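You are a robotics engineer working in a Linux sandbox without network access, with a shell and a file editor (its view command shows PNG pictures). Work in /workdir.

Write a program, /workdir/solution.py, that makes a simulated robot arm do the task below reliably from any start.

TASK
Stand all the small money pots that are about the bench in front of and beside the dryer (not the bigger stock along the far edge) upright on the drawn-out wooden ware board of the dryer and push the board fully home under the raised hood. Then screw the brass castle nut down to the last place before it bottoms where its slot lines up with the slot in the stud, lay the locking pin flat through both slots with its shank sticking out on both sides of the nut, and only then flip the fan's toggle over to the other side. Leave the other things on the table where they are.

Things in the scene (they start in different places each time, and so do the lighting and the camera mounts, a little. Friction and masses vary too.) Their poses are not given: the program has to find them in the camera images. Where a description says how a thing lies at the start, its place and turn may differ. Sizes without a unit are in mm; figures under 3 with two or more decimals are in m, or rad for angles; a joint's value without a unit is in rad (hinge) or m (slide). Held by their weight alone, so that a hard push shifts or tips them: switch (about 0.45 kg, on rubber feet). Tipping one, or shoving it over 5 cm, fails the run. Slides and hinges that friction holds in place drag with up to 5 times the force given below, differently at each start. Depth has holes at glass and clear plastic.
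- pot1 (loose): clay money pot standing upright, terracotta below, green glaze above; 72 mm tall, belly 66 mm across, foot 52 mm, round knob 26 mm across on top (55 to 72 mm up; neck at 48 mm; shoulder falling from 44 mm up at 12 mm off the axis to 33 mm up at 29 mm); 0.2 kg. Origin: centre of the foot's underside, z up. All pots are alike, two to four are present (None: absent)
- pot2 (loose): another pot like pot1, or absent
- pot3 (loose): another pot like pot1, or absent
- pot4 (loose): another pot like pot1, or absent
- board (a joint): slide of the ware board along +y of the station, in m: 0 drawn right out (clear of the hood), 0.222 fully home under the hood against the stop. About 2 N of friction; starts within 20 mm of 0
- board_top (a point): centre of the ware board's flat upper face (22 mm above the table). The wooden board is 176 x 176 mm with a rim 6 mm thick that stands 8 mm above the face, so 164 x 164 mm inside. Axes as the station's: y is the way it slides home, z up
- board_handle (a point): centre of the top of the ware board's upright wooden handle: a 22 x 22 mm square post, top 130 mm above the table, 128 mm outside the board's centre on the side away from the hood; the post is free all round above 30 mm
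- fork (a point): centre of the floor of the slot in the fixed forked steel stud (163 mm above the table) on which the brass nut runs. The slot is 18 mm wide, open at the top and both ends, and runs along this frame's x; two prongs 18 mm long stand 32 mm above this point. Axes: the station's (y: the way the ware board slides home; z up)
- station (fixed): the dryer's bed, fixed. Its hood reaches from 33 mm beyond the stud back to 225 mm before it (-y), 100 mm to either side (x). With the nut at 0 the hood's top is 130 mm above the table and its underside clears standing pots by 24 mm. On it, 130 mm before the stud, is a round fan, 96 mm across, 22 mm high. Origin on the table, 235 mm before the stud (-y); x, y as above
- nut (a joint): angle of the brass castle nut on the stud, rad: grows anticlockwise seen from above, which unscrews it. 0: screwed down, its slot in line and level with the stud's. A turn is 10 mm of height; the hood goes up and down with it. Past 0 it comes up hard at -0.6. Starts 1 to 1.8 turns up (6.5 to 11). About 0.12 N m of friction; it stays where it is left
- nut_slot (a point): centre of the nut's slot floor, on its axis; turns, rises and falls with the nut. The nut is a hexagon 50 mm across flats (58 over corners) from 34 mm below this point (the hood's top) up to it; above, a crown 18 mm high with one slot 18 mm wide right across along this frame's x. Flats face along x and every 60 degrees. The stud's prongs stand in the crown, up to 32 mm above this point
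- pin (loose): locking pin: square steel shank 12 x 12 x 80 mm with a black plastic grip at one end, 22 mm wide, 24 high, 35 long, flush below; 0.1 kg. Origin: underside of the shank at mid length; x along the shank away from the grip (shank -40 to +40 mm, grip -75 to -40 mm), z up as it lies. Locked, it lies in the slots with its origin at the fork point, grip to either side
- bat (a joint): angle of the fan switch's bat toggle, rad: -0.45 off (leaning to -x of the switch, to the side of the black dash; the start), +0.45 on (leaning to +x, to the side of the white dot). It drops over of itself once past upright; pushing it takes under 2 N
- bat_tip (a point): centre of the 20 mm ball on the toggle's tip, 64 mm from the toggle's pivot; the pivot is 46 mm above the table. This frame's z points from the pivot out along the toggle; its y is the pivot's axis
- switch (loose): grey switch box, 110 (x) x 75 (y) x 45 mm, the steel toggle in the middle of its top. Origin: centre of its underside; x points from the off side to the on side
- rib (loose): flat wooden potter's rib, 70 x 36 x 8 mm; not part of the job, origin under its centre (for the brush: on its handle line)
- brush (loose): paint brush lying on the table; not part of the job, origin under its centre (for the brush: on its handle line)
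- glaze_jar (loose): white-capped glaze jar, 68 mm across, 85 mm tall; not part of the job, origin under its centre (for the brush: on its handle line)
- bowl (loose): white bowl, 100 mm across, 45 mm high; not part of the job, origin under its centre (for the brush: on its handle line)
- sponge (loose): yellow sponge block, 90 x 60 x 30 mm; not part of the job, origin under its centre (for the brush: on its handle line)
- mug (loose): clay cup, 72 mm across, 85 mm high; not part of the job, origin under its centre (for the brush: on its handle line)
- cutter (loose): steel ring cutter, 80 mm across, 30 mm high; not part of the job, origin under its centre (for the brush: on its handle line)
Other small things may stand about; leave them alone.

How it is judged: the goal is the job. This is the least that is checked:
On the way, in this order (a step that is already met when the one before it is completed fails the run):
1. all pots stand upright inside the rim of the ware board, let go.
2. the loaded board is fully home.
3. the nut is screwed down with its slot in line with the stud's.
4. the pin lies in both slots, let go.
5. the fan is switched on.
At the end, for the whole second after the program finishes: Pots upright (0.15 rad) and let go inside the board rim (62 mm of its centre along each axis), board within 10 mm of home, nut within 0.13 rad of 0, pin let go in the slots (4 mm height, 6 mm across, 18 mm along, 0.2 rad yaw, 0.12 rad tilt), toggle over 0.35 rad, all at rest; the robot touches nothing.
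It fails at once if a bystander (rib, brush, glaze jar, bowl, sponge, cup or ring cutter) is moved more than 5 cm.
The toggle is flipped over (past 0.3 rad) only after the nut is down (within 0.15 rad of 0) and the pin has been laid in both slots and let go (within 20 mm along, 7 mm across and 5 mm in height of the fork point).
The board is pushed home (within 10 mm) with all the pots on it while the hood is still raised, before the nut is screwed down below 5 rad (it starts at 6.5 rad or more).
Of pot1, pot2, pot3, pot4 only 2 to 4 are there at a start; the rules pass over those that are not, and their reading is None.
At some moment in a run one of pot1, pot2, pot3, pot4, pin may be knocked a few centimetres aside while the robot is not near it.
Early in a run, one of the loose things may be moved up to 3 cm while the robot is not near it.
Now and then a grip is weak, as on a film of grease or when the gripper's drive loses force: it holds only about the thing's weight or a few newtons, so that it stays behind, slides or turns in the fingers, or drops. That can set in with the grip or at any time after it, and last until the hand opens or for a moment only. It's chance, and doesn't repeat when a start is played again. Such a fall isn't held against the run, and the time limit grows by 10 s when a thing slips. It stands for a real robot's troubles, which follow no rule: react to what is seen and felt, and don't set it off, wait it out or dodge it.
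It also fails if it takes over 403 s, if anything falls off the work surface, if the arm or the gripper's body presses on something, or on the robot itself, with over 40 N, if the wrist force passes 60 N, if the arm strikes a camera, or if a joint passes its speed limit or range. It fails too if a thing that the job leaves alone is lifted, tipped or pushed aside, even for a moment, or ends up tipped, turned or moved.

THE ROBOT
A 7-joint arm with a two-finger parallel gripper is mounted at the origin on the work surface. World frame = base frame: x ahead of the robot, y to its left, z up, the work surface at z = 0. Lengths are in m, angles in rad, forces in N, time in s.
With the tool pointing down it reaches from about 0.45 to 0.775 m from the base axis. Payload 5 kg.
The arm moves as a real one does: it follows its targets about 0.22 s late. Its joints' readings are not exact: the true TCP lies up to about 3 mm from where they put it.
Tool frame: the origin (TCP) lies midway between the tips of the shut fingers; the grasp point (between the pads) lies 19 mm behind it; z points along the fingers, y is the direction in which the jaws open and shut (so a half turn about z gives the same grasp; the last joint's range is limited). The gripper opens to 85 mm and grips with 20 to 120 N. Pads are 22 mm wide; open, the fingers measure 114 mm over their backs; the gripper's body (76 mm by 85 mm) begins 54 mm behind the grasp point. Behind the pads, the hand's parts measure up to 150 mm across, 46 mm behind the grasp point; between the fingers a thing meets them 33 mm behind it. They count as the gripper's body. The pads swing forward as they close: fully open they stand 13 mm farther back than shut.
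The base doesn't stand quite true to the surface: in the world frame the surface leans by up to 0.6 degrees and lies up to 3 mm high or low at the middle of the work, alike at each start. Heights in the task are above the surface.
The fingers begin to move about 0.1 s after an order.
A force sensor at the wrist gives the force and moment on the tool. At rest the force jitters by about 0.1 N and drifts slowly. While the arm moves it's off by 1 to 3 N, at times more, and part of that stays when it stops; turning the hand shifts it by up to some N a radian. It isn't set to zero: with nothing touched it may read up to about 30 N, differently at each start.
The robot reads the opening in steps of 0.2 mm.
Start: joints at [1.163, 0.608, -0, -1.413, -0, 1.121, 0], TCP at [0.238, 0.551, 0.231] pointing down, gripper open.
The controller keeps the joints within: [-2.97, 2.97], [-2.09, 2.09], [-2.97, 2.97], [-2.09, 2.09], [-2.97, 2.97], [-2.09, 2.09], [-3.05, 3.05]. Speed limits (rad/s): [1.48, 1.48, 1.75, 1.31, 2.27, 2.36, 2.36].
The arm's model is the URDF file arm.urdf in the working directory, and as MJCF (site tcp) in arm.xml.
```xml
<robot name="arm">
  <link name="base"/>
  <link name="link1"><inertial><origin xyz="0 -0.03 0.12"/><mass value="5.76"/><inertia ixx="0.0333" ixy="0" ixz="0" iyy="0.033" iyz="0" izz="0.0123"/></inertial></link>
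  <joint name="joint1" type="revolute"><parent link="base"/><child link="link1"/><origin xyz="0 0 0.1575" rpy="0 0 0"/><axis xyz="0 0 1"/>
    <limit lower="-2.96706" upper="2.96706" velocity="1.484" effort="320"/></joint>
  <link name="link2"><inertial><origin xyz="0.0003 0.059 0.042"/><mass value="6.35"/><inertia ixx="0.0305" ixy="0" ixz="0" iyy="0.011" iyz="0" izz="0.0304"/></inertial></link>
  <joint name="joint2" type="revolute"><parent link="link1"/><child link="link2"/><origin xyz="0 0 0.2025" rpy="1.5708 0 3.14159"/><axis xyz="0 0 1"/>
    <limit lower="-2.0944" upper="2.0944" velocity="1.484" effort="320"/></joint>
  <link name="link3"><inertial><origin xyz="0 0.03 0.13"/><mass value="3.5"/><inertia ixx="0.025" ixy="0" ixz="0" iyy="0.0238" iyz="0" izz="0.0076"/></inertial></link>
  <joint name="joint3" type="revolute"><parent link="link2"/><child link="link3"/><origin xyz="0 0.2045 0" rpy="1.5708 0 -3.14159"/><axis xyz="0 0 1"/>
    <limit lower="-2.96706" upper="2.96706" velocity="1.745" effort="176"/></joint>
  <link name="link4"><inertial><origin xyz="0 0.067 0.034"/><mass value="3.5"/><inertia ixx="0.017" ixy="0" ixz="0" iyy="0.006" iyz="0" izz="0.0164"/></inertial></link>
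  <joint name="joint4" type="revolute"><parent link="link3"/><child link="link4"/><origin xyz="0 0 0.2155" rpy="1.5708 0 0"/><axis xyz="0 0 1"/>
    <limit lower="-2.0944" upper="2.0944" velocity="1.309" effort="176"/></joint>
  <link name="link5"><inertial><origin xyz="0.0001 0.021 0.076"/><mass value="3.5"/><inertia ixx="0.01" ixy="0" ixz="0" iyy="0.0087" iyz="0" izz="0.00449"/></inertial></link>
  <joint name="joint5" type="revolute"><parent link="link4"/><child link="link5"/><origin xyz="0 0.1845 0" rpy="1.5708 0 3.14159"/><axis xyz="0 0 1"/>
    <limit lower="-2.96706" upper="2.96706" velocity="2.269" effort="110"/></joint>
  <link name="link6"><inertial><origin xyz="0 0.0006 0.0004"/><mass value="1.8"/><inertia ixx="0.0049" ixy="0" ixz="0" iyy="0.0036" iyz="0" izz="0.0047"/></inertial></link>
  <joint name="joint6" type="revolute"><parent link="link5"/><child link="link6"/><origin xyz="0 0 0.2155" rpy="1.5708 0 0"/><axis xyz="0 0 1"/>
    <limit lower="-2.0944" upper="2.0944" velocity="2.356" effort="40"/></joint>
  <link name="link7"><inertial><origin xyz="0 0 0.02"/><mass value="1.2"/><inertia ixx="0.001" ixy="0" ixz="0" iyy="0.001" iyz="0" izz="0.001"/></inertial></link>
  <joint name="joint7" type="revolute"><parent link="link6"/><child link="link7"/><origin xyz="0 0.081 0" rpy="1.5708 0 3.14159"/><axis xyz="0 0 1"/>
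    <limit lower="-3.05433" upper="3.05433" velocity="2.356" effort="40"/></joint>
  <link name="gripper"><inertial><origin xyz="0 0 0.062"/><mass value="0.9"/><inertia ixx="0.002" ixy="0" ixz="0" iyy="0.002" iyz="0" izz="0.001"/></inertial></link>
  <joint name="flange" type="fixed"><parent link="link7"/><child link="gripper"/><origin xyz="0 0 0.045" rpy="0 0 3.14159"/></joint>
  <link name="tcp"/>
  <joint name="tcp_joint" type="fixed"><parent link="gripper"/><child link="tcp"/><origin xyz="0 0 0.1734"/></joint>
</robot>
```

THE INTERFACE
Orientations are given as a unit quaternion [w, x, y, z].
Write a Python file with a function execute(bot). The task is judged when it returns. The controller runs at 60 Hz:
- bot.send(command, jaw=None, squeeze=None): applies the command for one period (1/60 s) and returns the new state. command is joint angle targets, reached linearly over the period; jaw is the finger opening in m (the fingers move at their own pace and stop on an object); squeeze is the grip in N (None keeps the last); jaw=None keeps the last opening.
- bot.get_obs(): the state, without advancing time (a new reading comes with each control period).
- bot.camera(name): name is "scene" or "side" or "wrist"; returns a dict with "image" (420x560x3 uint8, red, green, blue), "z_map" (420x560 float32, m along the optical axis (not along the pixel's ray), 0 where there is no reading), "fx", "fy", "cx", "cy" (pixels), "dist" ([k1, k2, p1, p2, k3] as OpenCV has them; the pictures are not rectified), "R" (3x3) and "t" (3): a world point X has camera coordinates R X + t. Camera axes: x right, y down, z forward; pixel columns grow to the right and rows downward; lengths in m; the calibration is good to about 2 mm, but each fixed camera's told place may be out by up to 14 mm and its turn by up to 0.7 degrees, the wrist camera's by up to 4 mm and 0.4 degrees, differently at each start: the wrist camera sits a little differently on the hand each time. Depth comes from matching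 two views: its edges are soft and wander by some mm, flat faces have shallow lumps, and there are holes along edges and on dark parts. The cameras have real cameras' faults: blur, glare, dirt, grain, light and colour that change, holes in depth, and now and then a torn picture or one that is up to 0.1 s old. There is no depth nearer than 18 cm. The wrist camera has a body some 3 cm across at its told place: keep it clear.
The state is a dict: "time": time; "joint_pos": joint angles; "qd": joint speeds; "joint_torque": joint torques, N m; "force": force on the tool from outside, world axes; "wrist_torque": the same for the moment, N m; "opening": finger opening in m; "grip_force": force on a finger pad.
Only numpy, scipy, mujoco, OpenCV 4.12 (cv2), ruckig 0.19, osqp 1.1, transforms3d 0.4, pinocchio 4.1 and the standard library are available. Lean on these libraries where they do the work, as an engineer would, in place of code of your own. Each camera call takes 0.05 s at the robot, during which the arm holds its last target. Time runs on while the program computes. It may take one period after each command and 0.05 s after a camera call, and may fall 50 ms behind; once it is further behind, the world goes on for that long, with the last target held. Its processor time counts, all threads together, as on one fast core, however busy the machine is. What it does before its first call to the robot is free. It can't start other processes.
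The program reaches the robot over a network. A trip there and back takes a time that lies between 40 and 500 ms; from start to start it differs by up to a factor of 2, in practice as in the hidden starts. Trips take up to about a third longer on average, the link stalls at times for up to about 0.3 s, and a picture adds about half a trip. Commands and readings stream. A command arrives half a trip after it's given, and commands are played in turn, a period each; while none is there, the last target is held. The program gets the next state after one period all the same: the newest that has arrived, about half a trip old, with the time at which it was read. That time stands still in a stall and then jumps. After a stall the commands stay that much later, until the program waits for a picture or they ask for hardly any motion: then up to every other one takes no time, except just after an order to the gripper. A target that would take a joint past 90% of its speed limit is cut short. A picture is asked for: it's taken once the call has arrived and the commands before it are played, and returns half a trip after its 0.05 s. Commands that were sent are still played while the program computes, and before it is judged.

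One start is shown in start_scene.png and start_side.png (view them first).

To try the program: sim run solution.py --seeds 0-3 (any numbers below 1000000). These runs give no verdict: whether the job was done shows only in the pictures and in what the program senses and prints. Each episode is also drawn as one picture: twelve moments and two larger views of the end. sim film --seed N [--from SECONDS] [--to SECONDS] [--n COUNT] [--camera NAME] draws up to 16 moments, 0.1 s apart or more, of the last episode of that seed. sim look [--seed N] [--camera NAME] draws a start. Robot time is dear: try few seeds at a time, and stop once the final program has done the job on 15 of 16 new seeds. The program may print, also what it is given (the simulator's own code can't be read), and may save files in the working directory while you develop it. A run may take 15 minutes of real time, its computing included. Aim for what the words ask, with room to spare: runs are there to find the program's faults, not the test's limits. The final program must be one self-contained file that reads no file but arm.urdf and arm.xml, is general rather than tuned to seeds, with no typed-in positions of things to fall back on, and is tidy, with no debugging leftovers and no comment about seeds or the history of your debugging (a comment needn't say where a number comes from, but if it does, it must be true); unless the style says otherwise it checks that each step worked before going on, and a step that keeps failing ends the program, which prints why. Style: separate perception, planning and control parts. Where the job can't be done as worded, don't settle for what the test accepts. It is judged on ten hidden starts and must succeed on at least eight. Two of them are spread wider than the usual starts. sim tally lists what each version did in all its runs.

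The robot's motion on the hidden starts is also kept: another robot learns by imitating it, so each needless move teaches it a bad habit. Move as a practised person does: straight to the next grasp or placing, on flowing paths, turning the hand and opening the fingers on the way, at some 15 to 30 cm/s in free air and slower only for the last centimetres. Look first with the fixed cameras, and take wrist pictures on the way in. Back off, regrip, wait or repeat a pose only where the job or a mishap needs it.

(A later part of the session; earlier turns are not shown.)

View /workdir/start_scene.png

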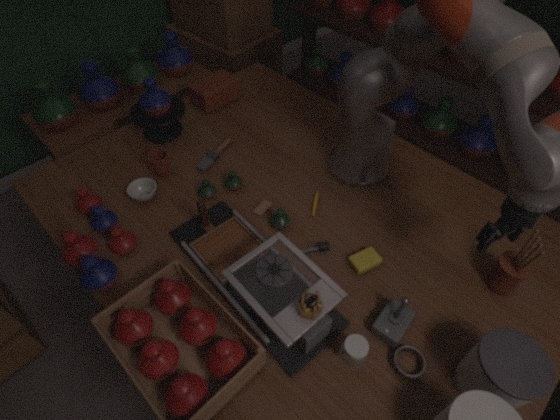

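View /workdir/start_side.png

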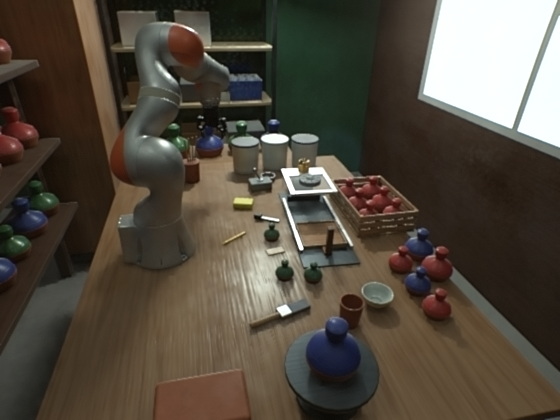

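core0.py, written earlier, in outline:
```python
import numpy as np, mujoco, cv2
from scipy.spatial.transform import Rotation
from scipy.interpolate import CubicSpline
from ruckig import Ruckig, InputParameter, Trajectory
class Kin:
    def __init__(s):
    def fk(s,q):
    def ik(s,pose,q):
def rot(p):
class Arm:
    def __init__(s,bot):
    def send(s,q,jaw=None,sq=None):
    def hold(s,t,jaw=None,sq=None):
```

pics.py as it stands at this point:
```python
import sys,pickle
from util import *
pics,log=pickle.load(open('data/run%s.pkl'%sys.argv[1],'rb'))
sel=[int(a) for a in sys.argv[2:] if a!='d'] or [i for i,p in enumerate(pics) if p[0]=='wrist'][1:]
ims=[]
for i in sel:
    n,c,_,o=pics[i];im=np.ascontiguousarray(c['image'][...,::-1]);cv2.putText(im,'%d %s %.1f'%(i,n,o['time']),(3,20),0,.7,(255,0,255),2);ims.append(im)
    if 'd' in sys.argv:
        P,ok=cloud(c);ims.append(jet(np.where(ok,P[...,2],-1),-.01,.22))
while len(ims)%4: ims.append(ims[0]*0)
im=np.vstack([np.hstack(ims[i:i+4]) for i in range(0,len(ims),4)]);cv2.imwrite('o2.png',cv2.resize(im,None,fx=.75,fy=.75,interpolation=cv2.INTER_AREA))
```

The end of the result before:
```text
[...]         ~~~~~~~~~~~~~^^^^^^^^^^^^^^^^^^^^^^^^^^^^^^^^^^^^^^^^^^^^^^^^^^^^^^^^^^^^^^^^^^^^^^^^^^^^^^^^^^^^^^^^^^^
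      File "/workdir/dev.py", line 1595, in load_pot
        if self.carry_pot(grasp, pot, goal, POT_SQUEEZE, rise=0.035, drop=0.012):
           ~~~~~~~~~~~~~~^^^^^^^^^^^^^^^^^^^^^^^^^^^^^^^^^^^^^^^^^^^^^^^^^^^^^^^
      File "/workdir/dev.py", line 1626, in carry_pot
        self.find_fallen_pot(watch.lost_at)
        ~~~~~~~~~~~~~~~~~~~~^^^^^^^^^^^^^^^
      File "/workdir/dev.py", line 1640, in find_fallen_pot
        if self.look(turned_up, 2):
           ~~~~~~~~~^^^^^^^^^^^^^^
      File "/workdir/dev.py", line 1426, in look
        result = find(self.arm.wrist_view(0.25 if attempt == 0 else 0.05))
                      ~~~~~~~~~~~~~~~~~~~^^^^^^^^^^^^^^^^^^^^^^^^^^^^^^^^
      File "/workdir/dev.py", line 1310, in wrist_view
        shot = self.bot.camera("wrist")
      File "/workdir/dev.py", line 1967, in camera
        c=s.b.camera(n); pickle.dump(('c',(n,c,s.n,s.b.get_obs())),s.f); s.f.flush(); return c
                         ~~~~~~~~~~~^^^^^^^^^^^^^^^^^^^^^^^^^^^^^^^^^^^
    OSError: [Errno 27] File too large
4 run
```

```bash
cd /workdir; wc -l src/*; python3 - <<'E'
import pickle,numpy as np
from core0 import Kin
k=Kin()
for s in(6,7,8):
    pics,log=pickle.load(open('data/run%d.pkl'%s,'rb'));print(s,[(i,p[0][0],round(p[3]['time'],1)) for i,p in enumerate(pics)])
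    F=np.array([l[2]['force'] for l in log]);F-=F[0];n=np.linalg.norm(F,axis=1);i=n.argmax()
    if s!=7:
      for j in range(i-48,i+12,4): o=log[j][2];print(round(o['time'],2),F[j].round(0),round(o['opening']*1e3,1),round(o['grip_force'],1),k.fk(o['joint_pos'])[0].round(4),k.fk(log[j][0])[0].round(4))
E
python3 pics.py 7 10 11 12 13 14 15 16 17; cp o2.png a.png; python3 pics.py 6 6 7 8 9 10 11 12 13;cp o2.png b.png; python3 pics.py 8 9 10 11 12 13 14 15 16 17 18 19 20; sim film --seed 5 --from 97 --to 101 --n 12 --camera wrist
```

View /workdir/a.png

View /workdir/b.png

View /workdir/o2.png

View /workdir/pics/part_2_5.png

```text
  104 src/0_head.py
  551 src/1_perc.py
  520 src/2_plan.py
  196 src/3_ctrl.py
  555 src/4_job.py
   21 src/9_dev.py
 1947 total
6 [(0, 's', 0.2), (1, 's', 0.5), (2, 'w', 0.8), (3, 'w', 4.9), (4, 'w', 7.1), (5, 'w', 16.7), (6, 'w', 23.7), (7, 'w', 29.1), (8, 'w', 30.6), (9, 'w', 39.2), (10, 's', 39.6), (11, 's', 39.8), (12, 'w', 40.5), (13, 's', 40.9), (14, 's', 41.2), (15, 'w', 42.6), (16, 'w', 44.8), (17, 'w', 46.8), (18, 'w', 48.8), (19, 'w', 52.0), (20, 'w', 54.2), (21, 'w', 56.4), (22, 'w', 59.4), (23, 's', 59.7), (24, 's', 60.0)]
33.76 [-0. -0. -3.] 24.9 20.4 [ 0.434  -0.196   0.0914] [ 0.454  -0.1026  0.0916]
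33.83 [-0. -1. -2.] 24.9 20.4 [ 0.4338 -0.176   0.0915] [ 0.4668 -0.0932  0.0916]
33.9 [-0. -0. -0.] 24.9 20.4 [ 0.4355 -0.1583  0.0915] [ 0.4824 -0.0857  0.0916]
33.97 [-1. -0. -2.] 24.9 20.4 [ 0.4396 -0.1417  0.0916] [ 0.5011 -0.0803  0.0915]
34.03 [-2.  0. -2.] 24.9 20.4 [ 0.4459 -0.1268  0.0915] [ 0.5192 -0.0782  0.0915]
34.09 [-2. -0. -2.] 24.9 20.4 [ 0.4536 -0.1156  0.0915] [ 0.5307 -0.0752  0.0916]
34.16 [-2. -0. -2.] 24.9 20.4 [ 0.4648 -0.1048  0.0915] [ 0.5392 -0.073   0.0916]
34.23 [-1. -2. -2.] 24.9 20.4 [ 0.4806 -0.0955  0.0916] [ 0.546  -0.0712  0.0908]
34.29 [ 0. -1. -4.] 24.9 20.4 [ 0.4936 -0.0898  0.0916] [ 0.5512 -0.0698  0.0894]
34.37 [ 1. -1. -2.] 24.9 20.4 [ 0.5091 -0.0839  0.0916] [ 0.5551 -0.0688  0.0877]
34.43 [ 0. -0. -1.] 24.9 20.6 [ 0.5207 -0.0798  0.0914] [ 0.5578 -0.068   0.0856]
34.5 [-7. -2. 10.] 24.9 21.8 [ 0.5306 -0.0766  0.0911] [ 0.5594 -0.0676  0.0831]
34.57 [-44.   0.  48.] 24.9 28.8 [ 0.5363 -0.0741  0.0903] [ 0.5595 -0.0676  0.0809]
34.62 [-20.  -1.   5.] 24.9 34.2 [ 0.5424 -0.0723  0.0891] [ 0.5589 -0.0678  0.0809]
34.69 [-14.   1.   4.] 24.9 35.1 [ 0.5473 -0.0706  0.0876] [ 0.5586 -0.0678  0.0817]
7 [(0, 's', 0.3), (1, 's', 0.8), (2, 'w', 1.2), (3, 'w', 5.5), (4, 'w', 7.6), (5, 'w', 13.2), (6, 'w', 15.5), (7, 'w', 22.2), (8, 'w', 30.8), (9, 'w', 38.0), (10, 'w', 43.7), (11, 'w', 45.5), (12, 'w', 50.9), (13, 'w', 56.7), (14, 'w', 57.3), (15, 'w', 59.0), (16, 'w', 59.5), (17, 's', 60.0), (18, 's', 60.4), (19, 'w', 62.2), (20, 'w', 64.5), (21, 'w', 66.7), (22, 'w', 69.0), (23, 'w', 72.4), (24, 'w', 74.7), (25, 'w', 77.2)]
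8 [(0, 's', 0.2), (1, 's', 0.6), (2, 'w', 1.0), (3, 'w', 5.3), (4, 'w', 7.4), (5, 'w', 12.5), (6, 'w', 14.1), (7, 'w', 20.9), (8, 'w', 26.9), (9, 'w', 33.4), (10, 'w', 38.8), (11, 'w', 39.1), (12, 'w', 40.7), (13, 'w', 41.1), (14, 's', 41.5), (15, 's', 41.8), (16, 'w', 43.9), (17, 'w', 45.3), (18, 'w', 45.8), (19, 'w', 47.3), (20, 'w', 47.8), (21, 'w', 49.8), (22, 'w', 56.6), (23, 's', 57.0), (24, 's', 57.3), (25, 'w', 59.3), (26, 'w', 60.8), (27, 'w', 61.2), (28, 'w', 62.8), (29, 'w', 63.3), (30, 'w', 65.2), (31, 's', 65.6), (32, 's', 65.8), (33, 'w', 68.0), (34, 'w', 68.7), (35, 'w', 78.7), (36, 'w', 79.3), (37, 'w', 89.1)]
91.77 [ 1.  1. -0.] 24.2 11.4 [ 0.4257 -0.2401  0.0654] [ 0.4265 -0.2396  0.07  ]
91.9 [-5.  1. 24.] 16.4 15.6 [ 0.4264 -0.24    0.0691] [ 0.4265 -0.2396  0.07  ]
91.95 [-5.  2. 23.] 15.4 15.4 [ 0.4264 -0.2399  0.0695] [ 0.4265 -0.2396  0.07  ]
92.03 [ 1.  1. 38.] 5.1 18.5 [ 0.4273 -0.2402  0.0704] [ 0.4265 -0.2396  0.07  ]
92.1 [ 0.  1. 24.] 0.0 12.2 [ 0.4271 -0.2401  0.0705] [ 0.4265 -0.2396  0.07  ]
92.17 [ 1.  0. 21.] -0.0 10.6 [ 0.4271 -0.24    0.0705] [ 0.4265 -0.2396  0.07  ]
92.23 [ 1.  0. 20.] -0.0 9.8 [ 0.4271 -0.24    0.0705] [ 0.4265 -0.2396  0.07  ]
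92.29 [ 2.  0. 19.] -0.0 9.5 [ 0.4271 -0.24    0.0705] [ 0.4265 -0.2396  0.07  ]
92.37 [ 1.  1. 19.] -0.0 9.3 [ 0.4271 -0.24    0.0705] [ 0.4265 -0.2396  0.07  ]
92.43 [ 1.  1. 19.] -0.0 9.2 [ 0.427  -0.24    0.0705] [ 0.4265 -0.2396  0.0701]
92.5 [ 8.  2. 24.] 4.5 12.1 [ 0.4273 -0.24    0.0706] [ 0.4265 -0.2396  0.0709]
92.57 [13.  3. 48.] 14.4 23.2 [ 0.4283 -0.2403  0.0711] [ 0.4265 -0.2396  0.0735]
92.63 [12.  2. 56.] 24.4 26.9 [ 0.4288 -0.2404  0.0715] [ 0.4265 -0.2396  0.0778]
92.69 [ 8.  2. 51.] 33.2 24.3 [ 0.4286 -0.2405  0.0715] [ 0.4265 -0.2396  0.0842]
92.77 [ 3.  1. 21.] 44.5 10.2 [ 0.4278 -0.2402  0.0714] [ 0.4264 -0.2396  0.0937]
picture: /workdir/pics/part_2_5.png
```

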